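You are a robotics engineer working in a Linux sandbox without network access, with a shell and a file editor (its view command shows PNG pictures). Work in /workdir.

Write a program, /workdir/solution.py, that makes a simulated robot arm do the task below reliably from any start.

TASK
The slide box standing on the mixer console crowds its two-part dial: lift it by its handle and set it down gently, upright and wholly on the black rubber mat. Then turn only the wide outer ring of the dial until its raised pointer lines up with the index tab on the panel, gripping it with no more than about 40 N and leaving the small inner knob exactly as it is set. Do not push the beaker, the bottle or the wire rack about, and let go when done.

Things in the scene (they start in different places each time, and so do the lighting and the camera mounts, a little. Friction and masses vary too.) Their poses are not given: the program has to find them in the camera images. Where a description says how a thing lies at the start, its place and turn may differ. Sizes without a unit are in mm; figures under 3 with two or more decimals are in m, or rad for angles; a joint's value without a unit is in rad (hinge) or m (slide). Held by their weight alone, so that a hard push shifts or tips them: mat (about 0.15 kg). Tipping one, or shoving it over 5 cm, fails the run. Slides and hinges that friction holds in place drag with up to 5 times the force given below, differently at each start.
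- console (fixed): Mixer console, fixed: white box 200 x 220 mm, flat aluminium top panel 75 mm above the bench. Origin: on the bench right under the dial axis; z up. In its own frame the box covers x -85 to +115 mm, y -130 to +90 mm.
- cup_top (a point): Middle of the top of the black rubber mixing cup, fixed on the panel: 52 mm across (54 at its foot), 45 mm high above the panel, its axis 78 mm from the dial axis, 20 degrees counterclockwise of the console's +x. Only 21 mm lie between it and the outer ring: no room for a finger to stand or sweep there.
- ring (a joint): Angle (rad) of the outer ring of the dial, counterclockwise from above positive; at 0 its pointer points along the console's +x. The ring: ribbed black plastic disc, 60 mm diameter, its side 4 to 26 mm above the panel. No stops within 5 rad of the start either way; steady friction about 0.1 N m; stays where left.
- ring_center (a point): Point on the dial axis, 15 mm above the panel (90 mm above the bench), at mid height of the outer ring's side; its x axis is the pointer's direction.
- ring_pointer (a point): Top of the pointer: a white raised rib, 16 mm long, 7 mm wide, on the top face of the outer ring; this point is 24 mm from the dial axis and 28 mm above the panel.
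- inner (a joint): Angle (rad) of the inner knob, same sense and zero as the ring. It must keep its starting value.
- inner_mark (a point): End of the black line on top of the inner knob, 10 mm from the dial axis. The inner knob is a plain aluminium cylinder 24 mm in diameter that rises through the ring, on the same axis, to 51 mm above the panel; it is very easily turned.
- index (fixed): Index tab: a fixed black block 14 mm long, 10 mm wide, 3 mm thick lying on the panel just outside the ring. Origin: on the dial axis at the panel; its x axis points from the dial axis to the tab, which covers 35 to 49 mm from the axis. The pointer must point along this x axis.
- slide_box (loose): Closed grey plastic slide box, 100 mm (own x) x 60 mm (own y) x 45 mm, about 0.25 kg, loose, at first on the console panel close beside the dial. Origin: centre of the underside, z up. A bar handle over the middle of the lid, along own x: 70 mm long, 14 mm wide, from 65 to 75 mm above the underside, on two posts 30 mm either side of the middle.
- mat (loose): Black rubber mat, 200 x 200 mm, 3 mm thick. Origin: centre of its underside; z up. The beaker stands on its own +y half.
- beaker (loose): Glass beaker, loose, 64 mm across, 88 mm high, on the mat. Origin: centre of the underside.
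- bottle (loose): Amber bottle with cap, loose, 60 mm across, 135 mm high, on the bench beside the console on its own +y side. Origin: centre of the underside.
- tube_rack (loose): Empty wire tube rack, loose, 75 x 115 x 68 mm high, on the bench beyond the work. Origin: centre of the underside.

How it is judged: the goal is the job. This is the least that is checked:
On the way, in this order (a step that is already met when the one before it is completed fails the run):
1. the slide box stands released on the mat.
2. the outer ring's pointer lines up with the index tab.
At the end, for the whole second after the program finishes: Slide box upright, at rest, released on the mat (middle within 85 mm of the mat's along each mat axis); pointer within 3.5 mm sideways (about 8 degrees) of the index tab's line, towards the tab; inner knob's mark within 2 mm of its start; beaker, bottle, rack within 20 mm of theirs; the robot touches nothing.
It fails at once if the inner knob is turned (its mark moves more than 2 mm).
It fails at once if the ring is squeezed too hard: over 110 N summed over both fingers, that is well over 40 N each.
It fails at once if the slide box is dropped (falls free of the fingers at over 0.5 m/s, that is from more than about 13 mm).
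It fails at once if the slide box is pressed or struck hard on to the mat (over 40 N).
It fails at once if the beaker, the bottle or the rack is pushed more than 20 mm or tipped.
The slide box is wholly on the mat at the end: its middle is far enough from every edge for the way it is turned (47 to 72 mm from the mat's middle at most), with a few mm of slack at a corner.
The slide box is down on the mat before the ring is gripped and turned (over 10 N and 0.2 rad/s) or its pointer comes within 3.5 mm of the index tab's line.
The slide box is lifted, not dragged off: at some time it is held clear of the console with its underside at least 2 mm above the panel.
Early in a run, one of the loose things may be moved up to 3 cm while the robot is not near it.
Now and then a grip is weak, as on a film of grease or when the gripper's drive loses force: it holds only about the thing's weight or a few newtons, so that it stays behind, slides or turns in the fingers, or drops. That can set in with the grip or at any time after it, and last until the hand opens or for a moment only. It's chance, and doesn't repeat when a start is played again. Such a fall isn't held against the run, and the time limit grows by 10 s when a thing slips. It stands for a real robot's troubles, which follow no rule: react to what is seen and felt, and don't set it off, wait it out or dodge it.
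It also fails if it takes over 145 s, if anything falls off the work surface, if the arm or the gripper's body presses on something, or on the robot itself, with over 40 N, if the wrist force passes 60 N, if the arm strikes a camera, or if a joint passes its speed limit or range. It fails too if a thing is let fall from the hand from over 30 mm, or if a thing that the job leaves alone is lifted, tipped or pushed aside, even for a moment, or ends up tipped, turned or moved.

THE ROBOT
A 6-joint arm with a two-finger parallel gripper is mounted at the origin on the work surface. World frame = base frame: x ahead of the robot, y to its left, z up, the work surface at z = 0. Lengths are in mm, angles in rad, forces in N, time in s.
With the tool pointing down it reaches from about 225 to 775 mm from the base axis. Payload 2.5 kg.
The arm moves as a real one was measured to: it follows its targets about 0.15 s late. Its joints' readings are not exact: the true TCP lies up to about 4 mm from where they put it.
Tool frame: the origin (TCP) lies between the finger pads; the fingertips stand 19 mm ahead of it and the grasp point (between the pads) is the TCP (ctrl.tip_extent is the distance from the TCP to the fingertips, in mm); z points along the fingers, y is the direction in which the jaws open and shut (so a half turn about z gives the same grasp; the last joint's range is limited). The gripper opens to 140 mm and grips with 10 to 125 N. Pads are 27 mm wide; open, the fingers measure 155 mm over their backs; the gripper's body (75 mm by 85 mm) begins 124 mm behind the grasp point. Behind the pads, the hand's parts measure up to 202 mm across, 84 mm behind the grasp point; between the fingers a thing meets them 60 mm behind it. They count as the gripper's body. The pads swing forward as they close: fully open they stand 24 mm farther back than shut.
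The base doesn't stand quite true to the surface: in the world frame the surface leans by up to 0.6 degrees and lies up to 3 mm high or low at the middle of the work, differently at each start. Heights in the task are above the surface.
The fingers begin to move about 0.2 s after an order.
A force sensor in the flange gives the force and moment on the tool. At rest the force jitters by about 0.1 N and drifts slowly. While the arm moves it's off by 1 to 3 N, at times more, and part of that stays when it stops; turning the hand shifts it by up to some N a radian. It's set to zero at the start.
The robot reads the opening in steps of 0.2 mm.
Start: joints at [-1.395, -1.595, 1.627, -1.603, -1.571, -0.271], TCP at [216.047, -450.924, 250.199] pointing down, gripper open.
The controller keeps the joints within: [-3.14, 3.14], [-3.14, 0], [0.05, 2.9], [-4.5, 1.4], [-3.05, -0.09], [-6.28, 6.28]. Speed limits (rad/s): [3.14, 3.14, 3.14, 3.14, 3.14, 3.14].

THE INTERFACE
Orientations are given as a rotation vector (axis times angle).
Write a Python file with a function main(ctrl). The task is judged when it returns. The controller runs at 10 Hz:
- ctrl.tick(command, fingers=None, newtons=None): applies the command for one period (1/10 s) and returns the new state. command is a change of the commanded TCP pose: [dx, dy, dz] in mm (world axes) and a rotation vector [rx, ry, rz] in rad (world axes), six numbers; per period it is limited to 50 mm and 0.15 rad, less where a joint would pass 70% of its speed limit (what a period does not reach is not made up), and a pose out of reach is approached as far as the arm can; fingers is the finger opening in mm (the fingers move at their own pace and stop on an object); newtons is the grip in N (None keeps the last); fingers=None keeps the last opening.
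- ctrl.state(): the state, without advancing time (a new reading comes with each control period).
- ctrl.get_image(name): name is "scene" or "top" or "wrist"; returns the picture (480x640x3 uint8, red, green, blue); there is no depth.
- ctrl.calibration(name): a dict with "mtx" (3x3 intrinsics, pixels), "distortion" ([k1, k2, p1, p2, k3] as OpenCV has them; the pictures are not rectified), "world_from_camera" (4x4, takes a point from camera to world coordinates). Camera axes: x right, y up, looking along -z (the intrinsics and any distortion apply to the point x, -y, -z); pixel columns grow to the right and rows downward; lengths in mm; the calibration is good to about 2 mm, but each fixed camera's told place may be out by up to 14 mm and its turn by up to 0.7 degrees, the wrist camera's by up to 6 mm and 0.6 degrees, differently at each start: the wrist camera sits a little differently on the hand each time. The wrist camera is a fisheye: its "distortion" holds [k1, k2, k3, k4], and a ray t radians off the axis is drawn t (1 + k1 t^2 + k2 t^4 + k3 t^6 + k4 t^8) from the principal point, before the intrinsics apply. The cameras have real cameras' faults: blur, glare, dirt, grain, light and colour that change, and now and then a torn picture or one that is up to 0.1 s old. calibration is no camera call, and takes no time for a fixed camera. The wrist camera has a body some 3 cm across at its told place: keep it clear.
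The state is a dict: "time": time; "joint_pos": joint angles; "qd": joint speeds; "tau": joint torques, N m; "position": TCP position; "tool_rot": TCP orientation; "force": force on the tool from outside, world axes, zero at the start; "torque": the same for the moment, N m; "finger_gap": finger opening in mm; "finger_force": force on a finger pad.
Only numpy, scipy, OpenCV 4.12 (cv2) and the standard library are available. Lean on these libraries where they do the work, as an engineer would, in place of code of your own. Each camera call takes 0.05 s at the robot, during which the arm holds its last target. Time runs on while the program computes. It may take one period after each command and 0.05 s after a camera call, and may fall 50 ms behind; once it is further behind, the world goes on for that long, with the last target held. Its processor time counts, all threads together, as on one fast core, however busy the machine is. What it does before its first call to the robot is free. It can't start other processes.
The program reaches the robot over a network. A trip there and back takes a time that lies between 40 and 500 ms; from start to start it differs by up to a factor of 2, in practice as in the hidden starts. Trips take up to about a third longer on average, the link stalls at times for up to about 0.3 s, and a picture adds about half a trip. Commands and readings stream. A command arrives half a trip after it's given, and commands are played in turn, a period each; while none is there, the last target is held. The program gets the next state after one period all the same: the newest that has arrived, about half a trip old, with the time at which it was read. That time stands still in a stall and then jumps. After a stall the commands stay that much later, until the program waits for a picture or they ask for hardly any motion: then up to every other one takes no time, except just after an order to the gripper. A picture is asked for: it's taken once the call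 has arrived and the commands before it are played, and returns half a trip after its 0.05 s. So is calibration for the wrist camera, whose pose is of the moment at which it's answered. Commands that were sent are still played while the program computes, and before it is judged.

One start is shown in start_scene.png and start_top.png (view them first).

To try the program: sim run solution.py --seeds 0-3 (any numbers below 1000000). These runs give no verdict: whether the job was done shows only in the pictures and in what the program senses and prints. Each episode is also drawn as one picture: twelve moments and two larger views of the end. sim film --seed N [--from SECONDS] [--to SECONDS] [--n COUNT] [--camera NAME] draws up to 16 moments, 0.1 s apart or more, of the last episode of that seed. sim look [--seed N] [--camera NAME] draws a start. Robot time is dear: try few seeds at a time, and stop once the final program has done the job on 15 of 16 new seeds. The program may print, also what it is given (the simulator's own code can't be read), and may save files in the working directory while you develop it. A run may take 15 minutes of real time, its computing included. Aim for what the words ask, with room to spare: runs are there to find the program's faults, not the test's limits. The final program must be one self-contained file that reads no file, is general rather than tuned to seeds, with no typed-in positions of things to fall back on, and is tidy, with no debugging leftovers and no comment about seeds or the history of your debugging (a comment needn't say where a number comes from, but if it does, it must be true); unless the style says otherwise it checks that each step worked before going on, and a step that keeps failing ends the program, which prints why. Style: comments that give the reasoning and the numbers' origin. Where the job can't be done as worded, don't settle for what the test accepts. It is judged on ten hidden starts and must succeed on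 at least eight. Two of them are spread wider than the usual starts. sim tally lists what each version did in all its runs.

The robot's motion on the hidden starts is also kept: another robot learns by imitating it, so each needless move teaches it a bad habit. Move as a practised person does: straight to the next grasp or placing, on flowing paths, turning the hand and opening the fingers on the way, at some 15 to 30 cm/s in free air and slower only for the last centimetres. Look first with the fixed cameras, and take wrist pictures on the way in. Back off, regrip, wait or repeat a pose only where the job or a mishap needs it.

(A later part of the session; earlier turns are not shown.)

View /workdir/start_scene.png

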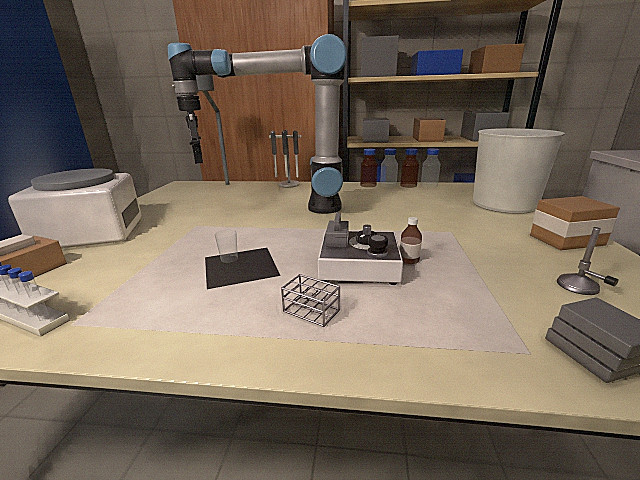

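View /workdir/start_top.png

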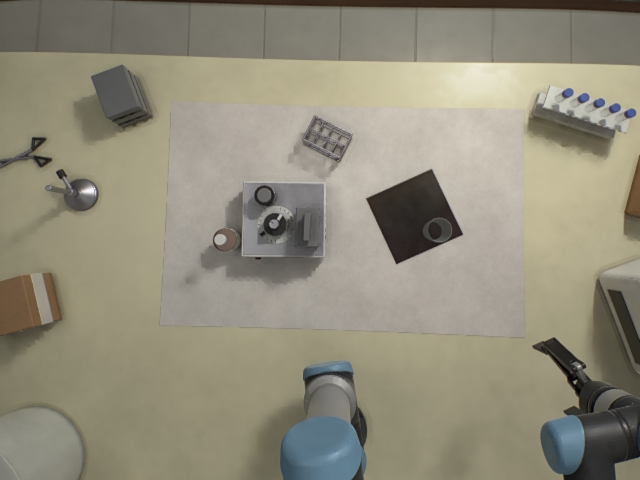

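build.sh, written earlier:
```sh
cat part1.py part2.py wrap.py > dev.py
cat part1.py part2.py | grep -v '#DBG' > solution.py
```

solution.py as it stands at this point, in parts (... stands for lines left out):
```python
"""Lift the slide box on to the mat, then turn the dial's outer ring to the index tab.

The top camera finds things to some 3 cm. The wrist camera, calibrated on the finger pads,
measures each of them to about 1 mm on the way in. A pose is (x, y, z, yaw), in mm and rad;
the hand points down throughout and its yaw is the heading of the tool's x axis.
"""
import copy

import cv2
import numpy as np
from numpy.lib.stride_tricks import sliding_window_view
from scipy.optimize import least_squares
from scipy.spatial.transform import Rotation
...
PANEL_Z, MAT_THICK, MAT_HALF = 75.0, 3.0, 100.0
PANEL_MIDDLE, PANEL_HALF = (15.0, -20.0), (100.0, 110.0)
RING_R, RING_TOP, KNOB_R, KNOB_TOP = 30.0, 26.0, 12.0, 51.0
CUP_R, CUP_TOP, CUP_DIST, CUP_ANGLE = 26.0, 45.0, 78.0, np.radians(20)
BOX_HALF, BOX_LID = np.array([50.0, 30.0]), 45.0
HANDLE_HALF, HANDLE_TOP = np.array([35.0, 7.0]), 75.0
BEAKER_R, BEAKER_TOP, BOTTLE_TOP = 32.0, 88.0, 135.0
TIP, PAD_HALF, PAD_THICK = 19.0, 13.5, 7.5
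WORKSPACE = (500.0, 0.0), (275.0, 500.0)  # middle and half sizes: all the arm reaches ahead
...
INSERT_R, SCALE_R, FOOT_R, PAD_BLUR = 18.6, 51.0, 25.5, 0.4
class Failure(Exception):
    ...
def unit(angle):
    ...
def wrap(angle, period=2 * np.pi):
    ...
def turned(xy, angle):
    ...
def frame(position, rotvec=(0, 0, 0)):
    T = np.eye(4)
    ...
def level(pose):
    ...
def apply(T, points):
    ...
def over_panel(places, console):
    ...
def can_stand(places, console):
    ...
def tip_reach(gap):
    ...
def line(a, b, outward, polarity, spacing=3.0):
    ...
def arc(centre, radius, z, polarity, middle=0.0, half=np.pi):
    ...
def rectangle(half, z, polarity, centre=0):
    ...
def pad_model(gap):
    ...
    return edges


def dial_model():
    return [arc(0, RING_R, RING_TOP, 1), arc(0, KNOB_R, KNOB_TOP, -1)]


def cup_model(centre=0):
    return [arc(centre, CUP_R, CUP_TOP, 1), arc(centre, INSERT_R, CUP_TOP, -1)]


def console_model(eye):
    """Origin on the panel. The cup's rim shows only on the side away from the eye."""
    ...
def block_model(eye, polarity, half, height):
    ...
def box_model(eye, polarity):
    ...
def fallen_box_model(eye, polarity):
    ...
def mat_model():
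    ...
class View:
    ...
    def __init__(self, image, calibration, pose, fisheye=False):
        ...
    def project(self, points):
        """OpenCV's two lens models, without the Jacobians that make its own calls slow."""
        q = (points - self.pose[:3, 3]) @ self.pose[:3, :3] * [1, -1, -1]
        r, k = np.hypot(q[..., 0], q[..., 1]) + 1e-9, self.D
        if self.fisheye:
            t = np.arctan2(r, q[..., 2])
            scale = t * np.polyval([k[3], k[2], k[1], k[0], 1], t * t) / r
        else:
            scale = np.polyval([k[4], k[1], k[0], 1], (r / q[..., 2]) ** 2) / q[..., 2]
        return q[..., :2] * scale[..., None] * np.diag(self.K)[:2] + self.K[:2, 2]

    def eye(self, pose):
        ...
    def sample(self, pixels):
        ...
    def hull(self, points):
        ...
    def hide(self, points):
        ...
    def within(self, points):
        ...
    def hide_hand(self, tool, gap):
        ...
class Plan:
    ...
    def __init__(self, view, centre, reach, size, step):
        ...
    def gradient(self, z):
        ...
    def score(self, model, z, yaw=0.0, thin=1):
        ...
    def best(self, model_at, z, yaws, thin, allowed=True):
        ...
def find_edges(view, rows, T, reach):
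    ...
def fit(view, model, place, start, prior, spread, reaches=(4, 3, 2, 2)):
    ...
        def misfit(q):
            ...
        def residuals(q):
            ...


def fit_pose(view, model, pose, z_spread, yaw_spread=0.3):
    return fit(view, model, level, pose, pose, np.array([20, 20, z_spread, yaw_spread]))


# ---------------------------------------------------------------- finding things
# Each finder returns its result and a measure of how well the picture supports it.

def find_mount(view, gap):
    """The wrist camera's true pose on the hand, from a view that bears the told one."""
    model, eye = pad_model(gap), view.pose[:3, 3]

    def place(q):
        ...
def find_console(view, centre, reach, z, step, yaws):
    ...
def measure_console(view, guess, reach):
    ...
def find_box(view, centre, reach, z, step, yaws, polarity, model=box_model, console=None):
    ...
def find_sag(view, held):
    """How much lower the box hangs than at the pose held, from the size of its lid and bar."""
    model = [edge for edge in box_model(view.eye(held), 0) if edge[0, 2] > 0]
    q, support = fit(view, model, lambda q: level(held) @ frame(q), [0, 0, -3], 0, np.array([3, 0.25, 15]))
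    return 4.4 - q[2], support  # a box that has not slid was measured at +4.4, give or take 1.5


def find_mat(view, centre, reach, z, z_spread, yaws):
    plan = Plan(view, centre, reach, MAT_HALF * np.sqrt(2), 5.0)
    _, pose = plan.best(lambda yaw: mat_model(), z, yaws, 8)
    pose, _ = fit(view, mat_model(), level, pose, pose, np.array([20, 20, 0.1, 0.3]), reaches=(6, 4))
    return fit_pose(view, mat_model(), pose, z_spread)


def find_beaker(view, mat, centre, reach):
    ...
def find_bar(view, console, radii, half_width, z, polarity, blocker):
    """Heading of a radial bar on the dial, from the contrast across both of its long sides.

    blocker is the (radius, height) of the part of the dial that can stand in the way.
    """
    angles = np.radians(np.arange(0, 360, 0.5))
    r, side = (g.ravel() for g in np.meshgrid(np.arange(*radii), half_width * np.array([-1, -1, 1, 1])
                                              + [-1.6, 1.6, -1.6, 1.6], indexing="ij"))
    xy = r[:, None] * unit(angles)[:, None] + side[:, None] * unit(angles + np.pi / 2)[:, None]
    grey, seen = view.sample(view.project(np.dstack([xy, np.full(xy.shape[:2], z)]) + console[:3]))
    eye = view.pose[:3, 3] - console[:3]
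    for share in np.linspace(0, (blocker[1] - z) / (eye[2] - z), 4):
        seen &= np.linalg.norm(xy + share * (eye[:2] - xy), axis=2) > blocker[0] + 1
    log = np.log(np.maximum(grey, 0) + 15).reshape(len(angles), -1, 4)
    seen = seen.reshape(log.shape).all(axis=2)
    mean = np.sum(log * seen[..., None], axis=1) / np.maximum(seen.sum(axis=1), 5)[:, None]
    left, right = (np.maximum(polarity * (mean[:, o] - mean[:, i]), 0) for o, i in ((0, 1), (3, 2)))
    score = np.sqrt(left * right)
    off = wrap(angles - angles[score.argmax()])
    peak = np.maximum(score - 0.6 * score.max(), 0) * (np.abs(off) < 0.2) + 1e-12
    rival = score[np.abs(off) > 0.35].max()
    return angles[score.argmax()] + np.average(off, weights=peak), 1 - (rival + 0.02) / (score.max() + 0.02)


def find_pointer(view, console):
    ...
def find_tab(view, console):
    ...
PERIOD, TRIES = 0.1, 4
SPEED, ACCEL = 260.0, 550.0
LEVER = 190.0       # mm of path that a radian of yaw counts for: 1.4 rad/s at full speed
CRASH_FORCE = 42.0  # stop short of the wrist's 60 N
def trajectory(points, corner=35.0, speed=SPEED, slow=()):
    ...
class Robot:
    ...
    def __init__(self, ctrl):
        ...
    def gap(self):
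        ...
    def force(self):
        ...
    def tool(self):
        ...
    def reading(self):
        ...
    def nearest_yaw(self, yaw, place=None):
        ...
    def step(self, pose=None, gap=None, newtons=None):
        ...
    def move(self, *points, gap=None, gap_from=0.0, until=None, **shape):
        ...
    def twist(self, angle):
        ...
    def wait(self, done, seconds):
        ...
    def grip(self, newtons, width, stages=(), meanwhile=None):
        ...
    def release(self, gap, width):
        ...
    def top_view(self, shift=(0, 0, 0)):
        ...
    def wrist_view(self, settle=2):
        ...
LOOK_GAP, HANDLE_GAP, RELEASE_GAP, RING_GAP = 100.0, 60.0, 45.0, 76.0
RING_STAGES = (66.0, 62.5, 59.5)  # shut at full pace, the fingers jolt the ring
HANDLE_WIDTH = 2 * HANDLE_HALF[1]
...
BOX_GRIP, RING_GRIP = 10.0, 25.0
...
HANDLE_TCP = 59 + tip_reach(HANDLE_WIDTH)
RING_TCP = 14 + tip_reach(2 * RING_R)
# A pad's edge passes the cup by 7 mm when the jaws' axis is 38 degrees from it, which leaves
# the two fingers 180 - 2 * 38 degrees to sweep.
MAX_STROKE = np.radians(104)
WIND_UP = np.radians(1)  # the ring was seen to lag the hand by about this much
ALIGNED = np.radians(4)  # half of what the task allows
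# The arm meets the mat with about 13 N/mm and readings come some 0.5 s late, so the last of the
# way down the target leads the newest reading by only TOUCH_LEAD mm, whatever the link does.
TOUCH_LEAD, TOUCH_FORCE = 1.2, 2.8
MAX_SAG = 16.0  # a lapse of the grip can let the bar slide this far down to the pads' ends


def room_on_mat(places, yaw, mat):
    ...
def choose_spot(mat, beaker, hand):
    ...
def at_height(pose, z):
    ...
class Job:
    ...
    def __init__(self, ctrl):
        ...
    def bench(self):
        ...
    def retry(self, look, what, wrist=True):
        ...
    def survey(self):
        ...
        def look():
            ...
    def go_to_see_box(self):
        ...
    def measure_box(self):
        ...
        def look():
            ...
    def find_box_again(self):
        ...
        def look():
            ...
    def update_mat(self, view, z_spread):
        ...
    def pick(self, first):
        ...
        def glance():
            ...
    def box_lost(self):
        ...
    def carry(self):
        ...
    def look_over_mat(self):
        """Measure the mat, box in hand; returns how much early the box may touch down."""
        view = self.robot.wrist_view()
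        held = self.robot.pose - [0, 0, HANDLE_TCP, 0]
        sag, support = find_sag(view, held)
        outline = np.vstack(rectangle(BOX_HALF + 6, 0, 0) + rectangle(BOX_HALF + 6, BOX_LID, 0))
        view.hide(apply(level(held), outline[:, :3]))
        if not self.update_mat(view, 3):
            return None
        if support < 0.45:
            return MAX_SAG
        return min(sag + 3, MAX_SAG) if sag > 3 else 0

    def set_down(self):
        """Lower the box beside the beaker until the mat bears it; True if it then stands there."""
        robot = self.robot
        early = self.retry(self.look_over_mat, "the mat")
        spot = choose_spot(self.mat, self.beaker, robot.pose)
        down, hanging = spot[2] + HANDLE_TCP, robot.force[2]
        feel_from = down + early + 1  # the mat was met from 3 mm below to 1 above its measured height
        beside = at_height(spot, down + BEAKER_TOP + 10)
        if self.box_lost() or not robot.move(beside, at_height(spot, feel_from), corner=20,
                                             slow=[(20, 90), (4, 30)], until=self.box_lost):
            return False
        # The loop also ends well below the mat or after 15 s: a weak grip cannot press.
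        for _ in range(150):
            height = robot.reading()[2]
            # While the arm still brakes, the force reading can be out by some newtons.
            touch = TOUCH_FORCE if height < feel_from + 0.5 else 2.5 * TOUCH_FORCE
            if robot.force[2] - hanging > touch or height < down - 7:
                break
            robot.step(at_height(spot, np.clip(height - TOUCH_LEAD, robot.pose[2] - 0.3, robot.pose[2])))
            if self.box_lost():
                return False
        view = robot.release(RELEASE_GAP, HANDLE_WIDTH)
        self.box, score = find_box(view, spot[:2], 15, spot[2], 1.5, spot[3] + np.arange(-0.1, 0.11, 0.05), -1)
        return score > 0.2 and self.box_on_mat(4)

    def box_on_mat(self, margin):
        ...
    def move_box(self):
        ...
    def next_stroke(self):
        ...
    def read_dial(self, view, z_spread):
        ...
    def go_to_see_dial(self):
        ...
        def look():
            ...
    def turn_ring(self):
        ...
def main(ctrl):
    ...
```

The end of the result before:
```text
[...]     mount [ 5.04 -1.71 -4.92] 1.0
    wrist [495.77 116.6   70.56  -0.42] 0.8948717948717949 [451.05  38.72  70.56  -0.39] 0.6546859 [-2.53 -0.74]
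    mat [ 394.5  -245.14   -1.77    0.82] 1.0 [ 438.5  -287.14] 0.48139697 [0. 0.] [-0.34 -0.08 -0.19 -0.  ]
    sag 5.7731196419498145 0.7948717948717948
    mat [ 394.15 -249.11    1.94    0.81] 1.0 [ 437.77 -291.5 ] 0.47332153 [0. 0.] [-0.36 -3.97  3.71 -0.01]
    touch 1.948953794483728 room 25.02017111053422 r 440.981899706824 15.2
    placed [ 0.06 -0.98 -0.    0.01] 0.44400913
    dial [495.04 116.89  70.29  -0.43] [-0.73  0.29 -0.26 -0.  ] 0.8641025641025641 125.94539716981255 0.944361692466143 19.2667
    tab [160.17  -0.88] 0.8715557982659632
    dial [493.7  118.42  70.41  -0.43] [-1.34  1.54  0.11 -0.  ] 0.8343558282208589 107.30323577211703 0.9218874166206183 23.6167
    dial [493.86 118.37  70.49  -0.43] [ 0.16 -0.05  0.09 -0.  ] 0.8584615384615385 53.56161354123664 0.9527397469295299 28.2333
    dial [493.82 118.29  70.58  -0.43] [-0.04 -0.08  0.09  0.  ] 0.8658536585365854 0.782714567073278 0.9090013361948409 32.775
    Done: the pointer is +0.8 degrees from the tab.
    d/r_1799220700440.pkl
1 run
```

```bash
cd /workdir; python3 - <<'E'
s=open('part2.py').read()
s=s.replace('''        if support < 0.45:
            return MAX_SAG
        return min(sag + 3, MAX_SAG) if sag > 3 else 0''','''        return np.clip(sag, -1, MAX_SAG) if support > 0.45 else MAX_SAG''')
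s=s.replace("returns how much early the box may touch down.","returns how much lower than planned the box hangs.")
s=s.replace("early = self.retry","sag = self.retry")
s=s.replace("feel_from = down + early + 1  # the mat was met from 3 mm below to 1 above its measured height","""feel_from = down + sag + 1  # in trials the box touched from 1 to 5 mm below this
        lead = TOUCH_LEAD * np.hypot(*spot[:2])""")
s=s.replace("height - TOUCH_LEAD,","height - lead,")
a=s.index("# The arm meets the mat"); b=s.index("MAX_SAG = ")
s=s[:a]+'''# The arm meets the mat with some 13 N/mm at 600 mm from the base, more when nearer, and readings
# come about 0.5 s late. So for the last of the way down the target leads the newest reading by
# only 1 mm for each 520 mm of reach, which bounds the force whatever the link does.
TOUCH_LEAD, TOUCH_FORCE = 1 / 520, 2.8
'''+s[b:]
s=s.replace("# The loop also ends well below the mat or after 15 s: a weak grip cannot press.","# A weak grip cannot press, so also stop well below the mat; the picture then tells.")
s=s.replace("for _ in range(150):","for _ in range(200):")
open('part2.py','w').write(s)
s=open('part1.py').read()
s=s.replace("to about 1 mm on the way in. A pose is (x, y, z, yaw), in mm and rad;\nthe hand","to about 2 mm on the way in. A pose is (x, y, z, yaw), in mm and rad;\nthe hand")
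s=s.replace('''"""OpenCV's two lens models, without the Jacobians that make its own calls slow."""''','''"""OpenCV's radial lens models, without the Jacobians that make its own calls slow."""''')
s=s.replace('''    r, side = (g.ravel() for g in np.meshgrid(np.arange(*radii), half_width * np.array([-1, -1, 1, 1])
                                              + [-1.6, 1.6, -1.6, 1.6], indexing="ij"))
''','''    across = half_width * np.array([-1, -1, 1, 1]) + [-1.6, 1.6, -1.6, 1.6]  # out, in, in, out
    r, side = (g.ravel() for g in np.meshgrid(np.arange(*radii), across, indexing="ij"))
''')
s=s.replace("def cup_model(centre=0):","def cup_model(centre=0):")
s=s.replace('''    pose, _ = fit(view, mat_model(), level''','''    # Settle the level pose first, so that the coarse search's error does not end up in the height.
    pose, _ = fit(view, mat_model(), level''')
s=s.replace('''def find_mat(view, centre, reach, z, z_spread, yaws):
''','''def find_mat(view, centre, reach, z, z_spread, yaws):
    """A dark square; its yaw is good to a quarter turn only, which is all that is needed."""
''')
s=s.replace("# Each finder returns its result and a measure of how well the picture supports it.","# Each finder returns its result and a measure, up to 1, of how well the picture supports it.\n# The job's thresholds on these lie below the values that good pictures gave.")
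open('part1.py','w').write(s)
E
sh build.sh; python3 - <<'E'
import cv2,numpy as np,time
from solution import View
P=np.random.rand(200000,3)*100+[0,0,-1000];K=np.array([[479.,0,320],[0,479,240],[0,0,1]]);D=np.array([.16,-.22,0,0,0])
t=time.time();a=cv2.projectPoints(P*[1,-1,-1],np.zeros(3),np.zeros(3),K,D)[0][:,0];t1=time.time();b=View(np.zeros((4,4,3),np.uint8),dict(mtx=K,distortion=D),np.eye(4)).project(P);print(t1-t,time.time()-t1,abs(a-b).max())
E
sed -n '420,$p' solution.py
```

```bash
cd /workdir; sim run solution.py --seeds 2000-2007 2>&1 | tee final1.log
```

```text
0.2853095531463623 0.03417396545410156 2.7284841053187847e-12
# ---------------------------------------------------------------- motion

PERIOD, TRIES = 0.1, 4
SPEED, ACCEL = 260.0, 550.0
LEVER = 190.0       # mm of path that a radian of yaw counts for: 1.4 rad/s at full speed
CRASH_FORCE = 42.0  # stop short of the wrist's 60 N


def trajectory(points, corner=35.0, speed=SPEED, slow=()):
    """Poses, a period apart, along a polyline with rounded corners, from rest to rest.

    slow lists (distance, speed) limits for the last part of the way.
    """
    metric = np.array([1, 1, 1, LEVER])
    points = np.array(points) * metric
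    points = points[np.r_[True, np.linalg.norm(np.diff(points, axis=0), axis=1) > 0.01]]
    if len(points) < 2:
        return points / metric
    curve, u = [points[:1]], np.linspace(0, 1, 16)[:, None]
    for a, b, c in zip(points, points[1:], points[2:]):
        p, q = (b + (n - b) * min(0.5, corner / np.linalg.norm(n - b)) for n in (a, c))
        curve.append((1 - u) ** 2 * p + 2 * u * (1 - u) * b + u ** 2 * q)
    curve = np.vstack(curve + [points[-1:]])
    way = np.r_[0, np.cumsum(np.linalg.norm(np.diff(curve, axis=0), axis=1))]
    s = np.linspace(0, way[-1], int(way[-1]) + 8)
    limit = np.full_like(s, speed)
    for distance, crawl in slow:
        limit[s > way[-1] - distance] = crawl
    limit[[0, -1]] = 0
    v = np.sqrt(np.min(limit ** 2 + 2 * ACCEL * np.abs(s[:, None] - s), axis=1))
    t = np.r_[0, np.cumsum(2 * np.diff(s) / (v[1:] + v[:-1]))]
    at = np.interp(np.linspace(0, t[-1], int(np.ceil(t[-1] / PERIOD)) + 1)[1:], t, s)
    at = np.convolve(np.r_[0, at, at[-1]], [0.5, 0.5], "valid")  # soften start and stop
    return np.column_stack([np.interp(at, way, c) for c in curve.T]) / metric


class Robot:
    """The controller, with the commanded pose kept track of and pictures made into Views."""

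    def __init__(self, ctrl):
        self.ctrl, self.state = ctrl, ctrl.state()
        self.pose = self.reading()
        self.calibration = {name: ctrl.calibration(name) for name in ("top", "wrist")}
        self.told_mount = np.linalg.inv(self.tool()) @ self.calibration["wrist"]["world_from_camera"]
        self.mount = None
        self.pressed = 0

    @property
    def gap(self):
        return self.state["finger_gap"]

    @property
    def force(self):
        return np.array(self.state["force"])

    def tool(self):
        return frame(self.state["position"], self.state["tool_rot"])

    def reading(self):
        tool = self.tool()
        return np.r_[tool[:3, 3], np.arctan2(tool[1, 0], tool[0, 0])]

    def nearest_yaw(self, yaw, place=None):
        """Of the two hand yaws that give the same grasp, the one that needs less turning.

        Given a place, the turn that the base makes on the way there is taken along.
        """
        now = self.pose[3]
        if place is not None:
            now += wrap(np.arctan2(place[1], place[0]) - np.arctan2(self.pose[1], self.pose[0]))
        return now + wrap(yaw - now, np.pi)

    def step(self, pose=None, gap=None, newtons=None):
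        change = np.zeros(4) if pose is None else pose - self.pose
        self.state = self.ctrl.tick([*change[:3], 0, 0, change[3]], gap, newtons)
        self.pose = self.pose + change
        # The jolt of closing fingers shows in a single reading; pressing on something lasts.
        self.pressed = self.pressed + 1 if np.linalg.norm(self.force) > CRASH_FORCE else 0
        if self.pressed > 3:
            raise Failure(f"the hand presses on something at {self.pose[:3].round()}")

    def move(self, *points, gap=None, gap_from=0.0, until=None, **shape):
        """Go through the points, setting the fingers from a share of the time on.

        Returns False if until() stopped it.
        """
        poses = trajectory([self.pose, *points], **shape)
        for i, pose in enumerate(poses, 1):
            self.step(pose, gap if i >= gap_from * len(poses) else None)
            if until and until():
                return False
        return True

    def twist(self, angle):
        """Turn something on a fixed axis. The target follows the arm's give, which eases side loads."""
        for pose in trajectory([self.pose, self.pose + [0, 0, 0, angle]], speed=220):
            give = self.reading()[:3] - self.pose[:3]
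            self.step(np.r_[self.pose[:3] + 0.3 * give, pose[3]])

    def wait(self, done, seconds):
        for _ in range(round(seconds / PERIOD)):
            if done():
                break
            self.step()
        return done()

    def grip(self, newtons, width, stages=(), meanwhile=None):
        """Close, by way of the openings in stages; True if the width is held with the force ordered."""
        for gap in (*stages, 0):
            self.step(gap=gap, newtons=newtons)
        if meanwhile:
            self.step()
            meanwhile()
        return self.wait(lambda: abs(self.gap - width) < 4 and self.state["finger_force"] > 0.6 * newtons, 1.6)

    def release(self, gap, width):
        """Open, and return a wrist view taken in the time that the fingers need."""
        self.step(gap=gap)
        view = self.wrist_view()
        if not self.wait(lambda: self.gap > (gap + width) / 2, 2):
            raise Failure("the fingers do not open")
        return view

    def top_view(self, shift=(0, 0, 0)):
        image, self.state = self.ctrl.get_image("top"), self.ctrl.state()
        told = self.calibration["top"]
        return View(image, told, frame(shift) @ told["world_from_camera"])

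    def wrist_view(self, settle=2):
        """The arm trails by 0.15 s and a picture may be 0.1 s old: let it come to rest first.

        The first picture, taken with the fingers wide, also calibrates the camera.
        """
        for _ in range(settle):
            self.step()
        for _ in range(TRIES):
            image, self.state = self.ctrl.get_image("wrist"), self.ctrl.state()
            short = np.linalg.norm(self.reading()[:3] - self.pose[:3]) > 3
            if short and np.abs(self.state["qd"]).max() < 0.01:
                self.pose[:3] = self.reading()[:3]  # a target out of reach is not made up later
            view = View(image, self.calibration["wrist"], self.told_mount, fisheye=True)
            if self.mount is None:
                mount, support = find_mount(view, self.gap)
                if support < 0.6:
                    continue
                self.mount = mount
            view.pose = self.tool() @ self.mount
            view.hide_hand(self.tool(), self.gap)
            return view
        raise Failure("could not make out the finger pads")


# ---------------------------------------------------------------- the job

# Openings: out of the camera's way; 23 mm spare beside the handle; no wider over the fingers'
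# backs than the box, so clear of the beaker; 8 mm spare beside the ring.
LOOK_GAP, HANDLE_GAP, RELEASE_GAP, RING_GAP = 100.0, 60.0, 45.0, 76.0
RING_STAGES = (66.0, 62.5, 59.5)  # shut at full pace, the fingers jolt the ring
HANDLE_WIDTH = 2 * HANDLE_HALF[1]
# The box weighs 2.5 N. The ring drags with up to 0.5 N m, that is 8 N of friction at each pad.
BOX_GRIP, RING_GRIP = 10.0, 25.0
# TCP heights. Over the box's underside: the tips are halfway between the lid and the bar's top.
# Over the panel: the tips are halfway up the ring's side, well above the 3 mm tab.
HANDLE_TCP = 59 + tip_reach(HANDLE_WIDTH)
RING_TCP = 14 + tip_reach(2 * RING_R)
# A pad's edge passes the cup by 7 mm when the jaws' axis is 38 degrees from it, which leaves
# the two fingers 180 - 2 * 38 degrees to sweep.
MAX_STROKE = np.radians(104)
WIND_UP = np.radians(1)  # the ring was seen to lag the hand by about this much
ALIGNED = np.radians(4)  # half of what the task allows
# The arm meets the mat with some 13 N/mm at 600 mm from the base, more when nearer, and readings
# come about 0.5 s late. So for the last of the way down the target leads the newest reading by
# only 1 mm for each 520 mm of reach, which bounds the force whatever the link does.
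TOUCH_LEAD, TOUCH_FORCE = 1 / 520, 2.8
MAX_SAG = 16.0  # a lapse of the grip can let the bar slide this far down to the pads' ends


def room_on_mat(places, yaw, mat):
    """How far inside the mat's edges a box at these places stands."""
    c, s = np.abs(unit(yaw - mat[3]))
    extent = BOX_HALF @ [[c, s], [s, c]]
    return MAT_HALF - np.max(np.abs(turned(places - mat[:2], -mat[3])) + extent, axis=-1)


def choose_spot(mat, beaker, hand):
    """A pose for the box with up to 24 mm of room all round, then the least travel and turn."""
    places = mat[:2] + turned(np.mgrid[-70:71:2, -70:71:2].reshape(2, -1).T, mat[3])
    overreach = np.maximum(np.linalg.norm(places, axis=1) - 730, 0)
    cost = 0.04 * np.linalg.norm(places - hand[:2], axis=1) + 0.6 * overreach
    options = []
    for yaw in hand[3] + np.radians(np.arange(-90, 90, 5)):
        beyond = np.maximum(np.abs(turned(beaker - places, -yaw)) - BOX_HALF, 0)
        to_beaker = np.linalg.norm(beyond, axis=1) - BEAKER_R - 4  # the glass is seen less exactly
        room = np.minimum(np.minimum(room_on_mat(places, yaw, mat), to_beaker), 24)
        value = room - cost - 7 * abs(yaw - hand[3])
        options.append((value.max(), np.r_[places[value.argmax()], mat[2], yaw]))
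    return max(options, key=lambda option: option[0])[1]


def at_height(pose, z):
    return np.r_[pose[:2], z, pose[3]]


class Job:
    """The steps of the task, and the latest that is known of the things."""

    def __init__(self, ctrl):
        self.robot = Robot(ctrl)
        self.console = self.box = self.mat = self.beaker = self.pointer = self.tab = None
        self.top_error = None

    @property
    def bench(self):
        return self.console[2] - PANEL_Z

    def retry(self, look, what, wrist=True):
        """A torn picture is cured by another; dirt or glare by a wrist view from somewhere else."""
        for attempt in range(TRIES):
            if wrist and attempt > 1:
                aside = turned((-15, 35 if attempt == 2 else -70), self.robot.pose[3])
                self.robot.move(self.robot.pose + [*aside, 10, 0])
            result = look()
            if result is not None:
                return result
        raise Failure(f"could not make out {what}")

    def survey(self):
        """Find everything from above, well enough to plan the ways, while the arm hides nothing."""
        def look():
            view = self.robot.top_view()
            console, score = find_console(view, *WORKSPACE, PANEL_Z, 2.5, np.radians(np.arange(-180, 180, 2)))
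            mat, support = find_mat(view, *WORKSPACE, MAT_THICK, 0.1, np.radians(np.arange(0, 90, 6)))
            beaker, glass = find_beaker(view, mat, mat[:2], MAT_HALF * np.sqrt(2))
            return (view, console, mat, beaker) if score > 0.55 and support > 0.4 and glass > 0.2 else None

        view, rough, self.mat, self.beaker = self.retry(look, "console, mat and beaker", wrist=False)
        console = self.console = fit_pose(view, console_model(view.eye(rough)), rough, 0.1)[0]
        self.pointer, self.tab = find_pointer(view, console)[0], find_tab(view, console)[0]
        middle = console[:2] + turned(PANEL_MIDDLE, console[3])
        yaws = console[3] + np.arange(-1.5, 1.6, 0.1)
        self.box = find_box(view, middle, 115, PANEL_Z, 3.0, yaws, 1, console=console)[0]

    # -- the box

    def go_to_see_box(self):
        """Stop short of the box: the camera, 70 mm ahead of the TCP, sees it clear of the fingers."""
        robot = self.robot
        yaw = robot.nearest_yaw(self.box[3], self.box)
        look = np.r_[self.box[:2] - turned((60, -10), yaw), PANEL_Z + HANDLE_TOP + 55, yaw]
        rise = [at_height(robot.pose, look[2])] if robot.pose[2] < look[2] else []
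        robot.move(*rise, look, gap=LOOK_GAP, gap_from=0.5)

    def measure_box(self):
        """The dial shows how far the top camera is out; the box may also have been moved 3 cm."""
        def look():
            view = self.robot.wrist_view()
            console, support = measure_console(view, self.console, 45)
            guess = self.box[:2] + console[:2] - self.console[:2]
            yaws = self.box[3] + np.arange(-0.45, 0.46, 0.05)
            box, score = find_box(view, guess, 62, console[2], 1.5, yaws, 1, console=console)
            return (console, box) if support > 0.5 and score > 0.35 else None

        self.go_to_see_box()
        console, self.box = self.retry(look, "the slide box")
        self.top_error, self.console = console[:3] - self.console[:3], console
        self.mat[:3] += self.top_error
        self.beaker += self.top_error[:2]

    def find_box_again(self):
        """After a slip: search round the place of the loss, on the panel and down on bench or mat."""
        def look():
            view, found = self.robot.wrist_view(), []
            for z in (self.console[2], self.bench + MAT_THICK / 2):
                pose, score = find_box(view, self.box[:2], 130, z, 3.0, np.arange(0, np.pi, 0.1), 0)
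                if over_panel(pose[:2], self.console) == (z == self.console[2]) and score > 0.42:
                    found.append((score, pose))
            if not found:
                return None
            score, pose = max(found, key=lambda f: f[0])
            yaws = pose[3] + np.add.outer([0, np.pi], np.arange(-0.2, 0.21, 0.1)).ravel()
            fallen = find_box(view, pose[:2], 60, pose[2], 3.0, yaws, 0, fallen_box_model)[1]
            if fallen > score + 0.12:
                raise Failure("the slide box has fallen on its side, and this program cannot right it")
            return find_box(view, pose[:2], 8, pose[2], 1.5, pose[3] + np.arange(-0.1, 0.11, 0.05), 0)[0]

        # Look again from nearer if it turns up far from where it was sought.
        for _ in range(2):
            self.go_to_see_box()
            sought, self.box = self.box, self.retry(look, "the slide box near where it slipped")
            if np.linalg.norm(self.box[:2] - sought[:2]) < 50:
                break

    def update_mat(self, view, z_spread):
        """Mat or beaker may have been moved 3 cm. A hidden beaker keeps its place on the mat."""
        yaws = self.mat[3] + np.arange(-0.3, 0.31, 0.075)
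        mat, support = find_mat(view, self.mat[:2], 55, self.mat[2], z_spread, yaws)
        if support < 0.7:
            return False
        expected = mat[:2] + turned(self.beaker - self.mat[:2], mat[3] - self.mat[3])
        beaker, score = find_beaker(view, mat, expected, 36)
        self.mat, self.beaker = mat, beaker if score > 0.33 else expected
        return True

    def pick(self, first):
        """Grip the handle, once more if the grip feels weak; True if it is sound."""
        robot = self.robot

        def glance():
            """The time that the fingers need is free for a last top picture of the mat."""
            self.update_mat(robot.top_view(self.top_error), 0.1)

        grasp = np.r_[self.box[:2], self.box[2] + HANDLE_TCP, robot.nearest_yaw(self.box[3])]
        robot.move(at_height(grasp, robot.pose[2] - 15), grasp, gap=HANDLE_GAP, slow=[(15, 80)])
        for meanwhile in (glance if first else None, None):
            if robot.grip(BOX_GRIP, HANDLE_WIDTH, meanwhile=meanwhile):
                return True
            missed = abs(robot.gap - HANDLE_WIDTH) > 4
            robot.release(HANDLE_GAP, HANDLE_WIDTH)
            if missed:
                break
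        return False

    def box_lost(self):
        """The fingers shut when the handle leaves them. Until then, note where the box is."""
        if self.robot.gap < HANDLE_WIDTH - 5:
            return True
        self.box = self.robot.reading() - [0, 0, HANDLE_TCP, 0]
        return False

    def carry(self):
        """Up, then straight across: above the beaker, and above the bottle as far as need be."""
        robot = self.robot
        low, high = (self.bench + top + 22 + HANDLE_TCP for top in (MAT_THICK + BEAKER_TOP, BOTTLE_TOP))
        start = at_height(robot.pose, low)
        end = at_height(choose_spot(self.mat, self.beaker, robot.pose), low)
        way = np.linspace(start, end, 40)
        local = turned(way[:, :2] - self.console[:2], -self.console[3])
        # Knob, cup, and the strip beside the console's +y side in which the bottle stands.
        tall = [((0, 0), KNOB_R), (CUP_DIST * unit(CUP_ANGLE), CUP_R)]
        tall += [((x, 135), 55) for x in (-60, 0, 60)]
        swing = np.hypot(*BOX_HALF) + 4
        near = np.any([np.linalg.norm(local - p, axis=1) < r + swing for p, r in tall], axis=0)
        points = [at_height(start, high), at_height(way[near][-1], high)] if near.any() else [start]
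        return robot.move(*points, end, until=self.box_lost)

    def look_over_mat(self):
        """Measure the mat, box in hand; returns how much lower than planned the box hangs."""
        view = self.robot.wrist_view()
        held = self.robot.pose - [0, 0, HANDLE_TCP, 0]
        sag, support = find_sag(view, held)
        outline = np.vstack(rectangle(BOX_HALF + 6, 0, 0) + rectangle(BOX_HALF + 6, BOX_LID, 0))
        view.hide(apply(level(held), outline[:, :3]))
        if not self.update_mat(view, 3):
            return None
        return np.clip(sag, -1, MAX_SAG) if support > 0.45 else MAX_SAG

    def set_down(self):
        """Lower the box beside the beaker until the mat bears it; True if it then stands there."""
        robot = self.robot
        sag = self.retry(self.look_over_mat, "the mat")
        spot = choose_spot(self.mat, self.beaker, robot.pose)
        down, hanging = spot[2] + HANDLE_TCP, robot.force[2]
        feel_from = down + sag + 1  # in trials the box touched from 1 to 5 mm below this
        lead = TOUCH_LEAD * np.hypot(*spot[:2])
        beside = at_height(spot, down + BEAKER_TOP + 10)
        if self.box_lost() or not robot.move(beside, at_height(spot, feel_from), corner=20,
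                                             slow=[(20, 90), (4, 30)], until=self.box_lost):
            return False
        # A weak grip cannot press, so also stop well below the mat; the picture then tells.
        for _ in range(200):
            height = robot.reading()[2]
            # While the arm still brakes, the force reading can be out by some newtons.
            touch = TOUCH_FORCE if height < feel_from + 0.5 else 2.5 * TOUCH_FORCE
            if robot.force[2] - hanging > touch or height < down - 7:
                break
            robot.step(at_height(spot, np.clip(height - lead, robot.pose[2] - 0.3, robot.pose[2])))
            if self.box_lost():
                return False
        view = robot.release(RELEASE_GAP, HANDLE_WIDTH)
        self.box, score = find_box(view, spot[:2], 15, spot[2], 1.5, spot[3] + np.arange(-0.1, 0.11, 0.05), -1)
        return score > 0.2 and self.box_on_mat(4)

    def box_on_mat(self, margin):
        return self.box[2] < self.bench + 15 and room_on_mat(self.box[:2], self.box[3], self.mat) > margin

    def move_box(self):
        self.measure_box()
        for attempt in range(TRIES):
            if self.pick(first=attempt == 0) and self.carry() and self.set_down():
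                return
            print("The box slipped or is not where it should be; looking for it again.")
            self.find_box_again()
            if self.box_on_mat(15):  # the mat may be known from the top camera only
                return
        raise Failure("the slide box could not be brought on to the mat")

    # -- the dial

    def next_stroke(self):
        """Hand yaw to grip at and angle to turn: equal strokes, centred on jaws square to the cup."""
        left = wrap(self.tab - self.pointer)
        stroke = left / max(np.ceil(abs(left) / MAX_STROKE), 1) + np.sign(left) * WIND_UP
        return self.robot.nearest_yaw(self.console[3] + CUP_ANGLE - stroke / 2), stroke

    def read_dial(self, view, z_spread):
        """Update the dial's axis and the pointer; False if the picture is not clear enough."""
        model = console_model(view.eye(self.console))
        console, support = fit_pose(view, model, self.console, z_spread, 0.01)
        pointer, clarity = find_pointer(view, console)
        if support < 0.45 or clarity < 0.45:
            return False
        self.console, self.pointer = console, pointer
        return True

    def go_to_see_dial(self):
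        """Over the bottle's height to just short of the dial, where nothing hides pointer or tab."""
        robot = self.robot

        def look():
            view = robot.wrist_view(settle=3)
            if not self.read_dial(view, 2):
                return None
            tab, clarity = find_tab(view, self.console)
            return tab if clarity > 0.45 else None

        yaw, high = self.next_stroke()[0], self.bench + BOTTLE_TOP + TIP + 22
        short = np.r_[self.console[:2] - turned((35, 0), yaw), high, yaw]
        robot.move(at_height(robot.pose, high), short, corner=50, gap=RING_GAP, gap_from=0.4)
        self.tab = self.retry(look, "the dial's pointer and tab")

    def turn_ring(self):
        """Stroke by stroke, reading the pointer after each, so that a slip is simply made up."""
        robot = self.robot
        self.go_to_see_dial()
        for _ in range(2 + TRIES):
            yaw, stroke = self.next_stroke()
            grip = np.r_[self.console[:2], self.console[2] + RING_TCP, yaw]
            if robot.pose[2] > grip[2] + 10:
                # Centred and turned before the fingertips are down at the height of knob and cup.
                robot.move(grip + [0, 0, 58, 0], grip, corner=20, slow=[(15, 80)])
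            else:
                robot.move(grip)
            if robot.grip(RING_GRIP, 2 * RING_R, RING_STAGES):
                robot.twist(stroke)
            if not self.read_dial(robot.release(RING_GAP, 2 * RING_R), 0.1):
                self.go_to_see_dial()
            if abs(wrap(self.tab - self.pointer)) < ALIGNED:
                robot.move(at_height(robot.pose, max(robot.pose[2], grip[2] + 60)))
                return
        raise Failure("the ring's pointer does not come into line with the tab")


def main(ctrl):
    try:
        job = Job(ctrl)
        job.survey()
        job.move_box()
        job.turn_ring()
        print(f"Done: the pointer is {np.degrees(wrap(job.pointer - job.tab)):+.1f} degrees from the tab.")
    except Failure as why:
        print(f"Stopped: {why}.")
```

```text
seed 2000: ran (31.72 s, 0.46 s of it while the program computed)
  peaks (forces smoothed over 0.04 s; joint_speed as a share of its limit): {'wrist_N': 17.72, 'joint_speed': 0.41}
  printed:
    Done: the pointer is -0.1 degrees from the tab.
seed 2001: ran (24.4 s, 0.47 s of it while the program computed)
  peaks (forces smoothed over 0.04 s; joint_speed as a share of its limit): {'wrist_N': 15.05, 'joint_speed': 0.35}
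  printed:
    Done: the pointer is +0.8 degrees from the tab.
seed 2002: ran (27.41 s, 0.34 s of it while the program computed)
  peaks (forces smoothed over 0.04 s; joint_speed as a share of its limit): {'wrist_N': 18.05, 'joint_speed': 0.41}
  printed:
    Done: the pointer is +0.4 degrees from the tab.
seed 2003: ran (31.04 s, 0.47 s of it while the program computed)
  peaks (forces smoothed over 0.04 s; joint_speed as a share of its limit): {'wrist_N': 12.77, 'joint_speed': 0.43}
  printed:
    Done: the pointer is -0.9 degrees from the tab.
seed 2004: ran (29.52 s, 0.48 s of it while the program computed)
  peaks (forces smoothed over 0.04 s; joint_speed as a share of its limit): {'wrist_N': 19.56, 'joint_speed': 0.39}
  printed:
    Done: the pointer is -0.3 degrees from the tab.
seed 2005: ran (30.24 s, 0.47 s of it while the program computed)
  peaks (forces smoothed over 0.04 s; joint_speed as a share of its limit): {'wrist_N': 17.79, 'joint_speed': 0.41}
  printed:
    Done: the pointer is -0.1 degrees from the tab.
seed 2006: ran (32.48 s, 0.57 s of it while the program computed)
  peaks (forces smoothed over 0.04 s; joint_speed as a share of its limit): {'wrist_N': 17.43, 'joint_speed': 0.42}
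  printed:
    Done: the pointer is -1.4 degrees from the tab.
seed 2007: ran (30.67 s, 0.47 s of it while the program computed)
  peaks (forces smoothed over 0.04 s; joint_speed as a share of its limit): {'wrist_N': 24.89, 'joint_speed': 0.41}
  printed:
    Done: the pointer is +0.7 degrees from the tab.
seed 2000 drawn, picture: /workdir/pics/film_39_2000.png
seed 2001 drawn, picture: /workdir/pics/film_39_2001.png
seed 2002 drawn, picture: /workdir/pics/film_39_2002.png
seed 2003 drawn, picture: /workdir/pics/film_39_2003.png
seed 2004 drawn, picture: /workdir/pics/film_39_2004.png
seed 2005 drawn, picture: /workdir/pics/film_39_2005.png
seed 2006 drawn, picture: /workdir/pics/film_39_2006.png
seed 2007 drawn, picture: /workdir/pics/film_39_2007.png
8 run
```

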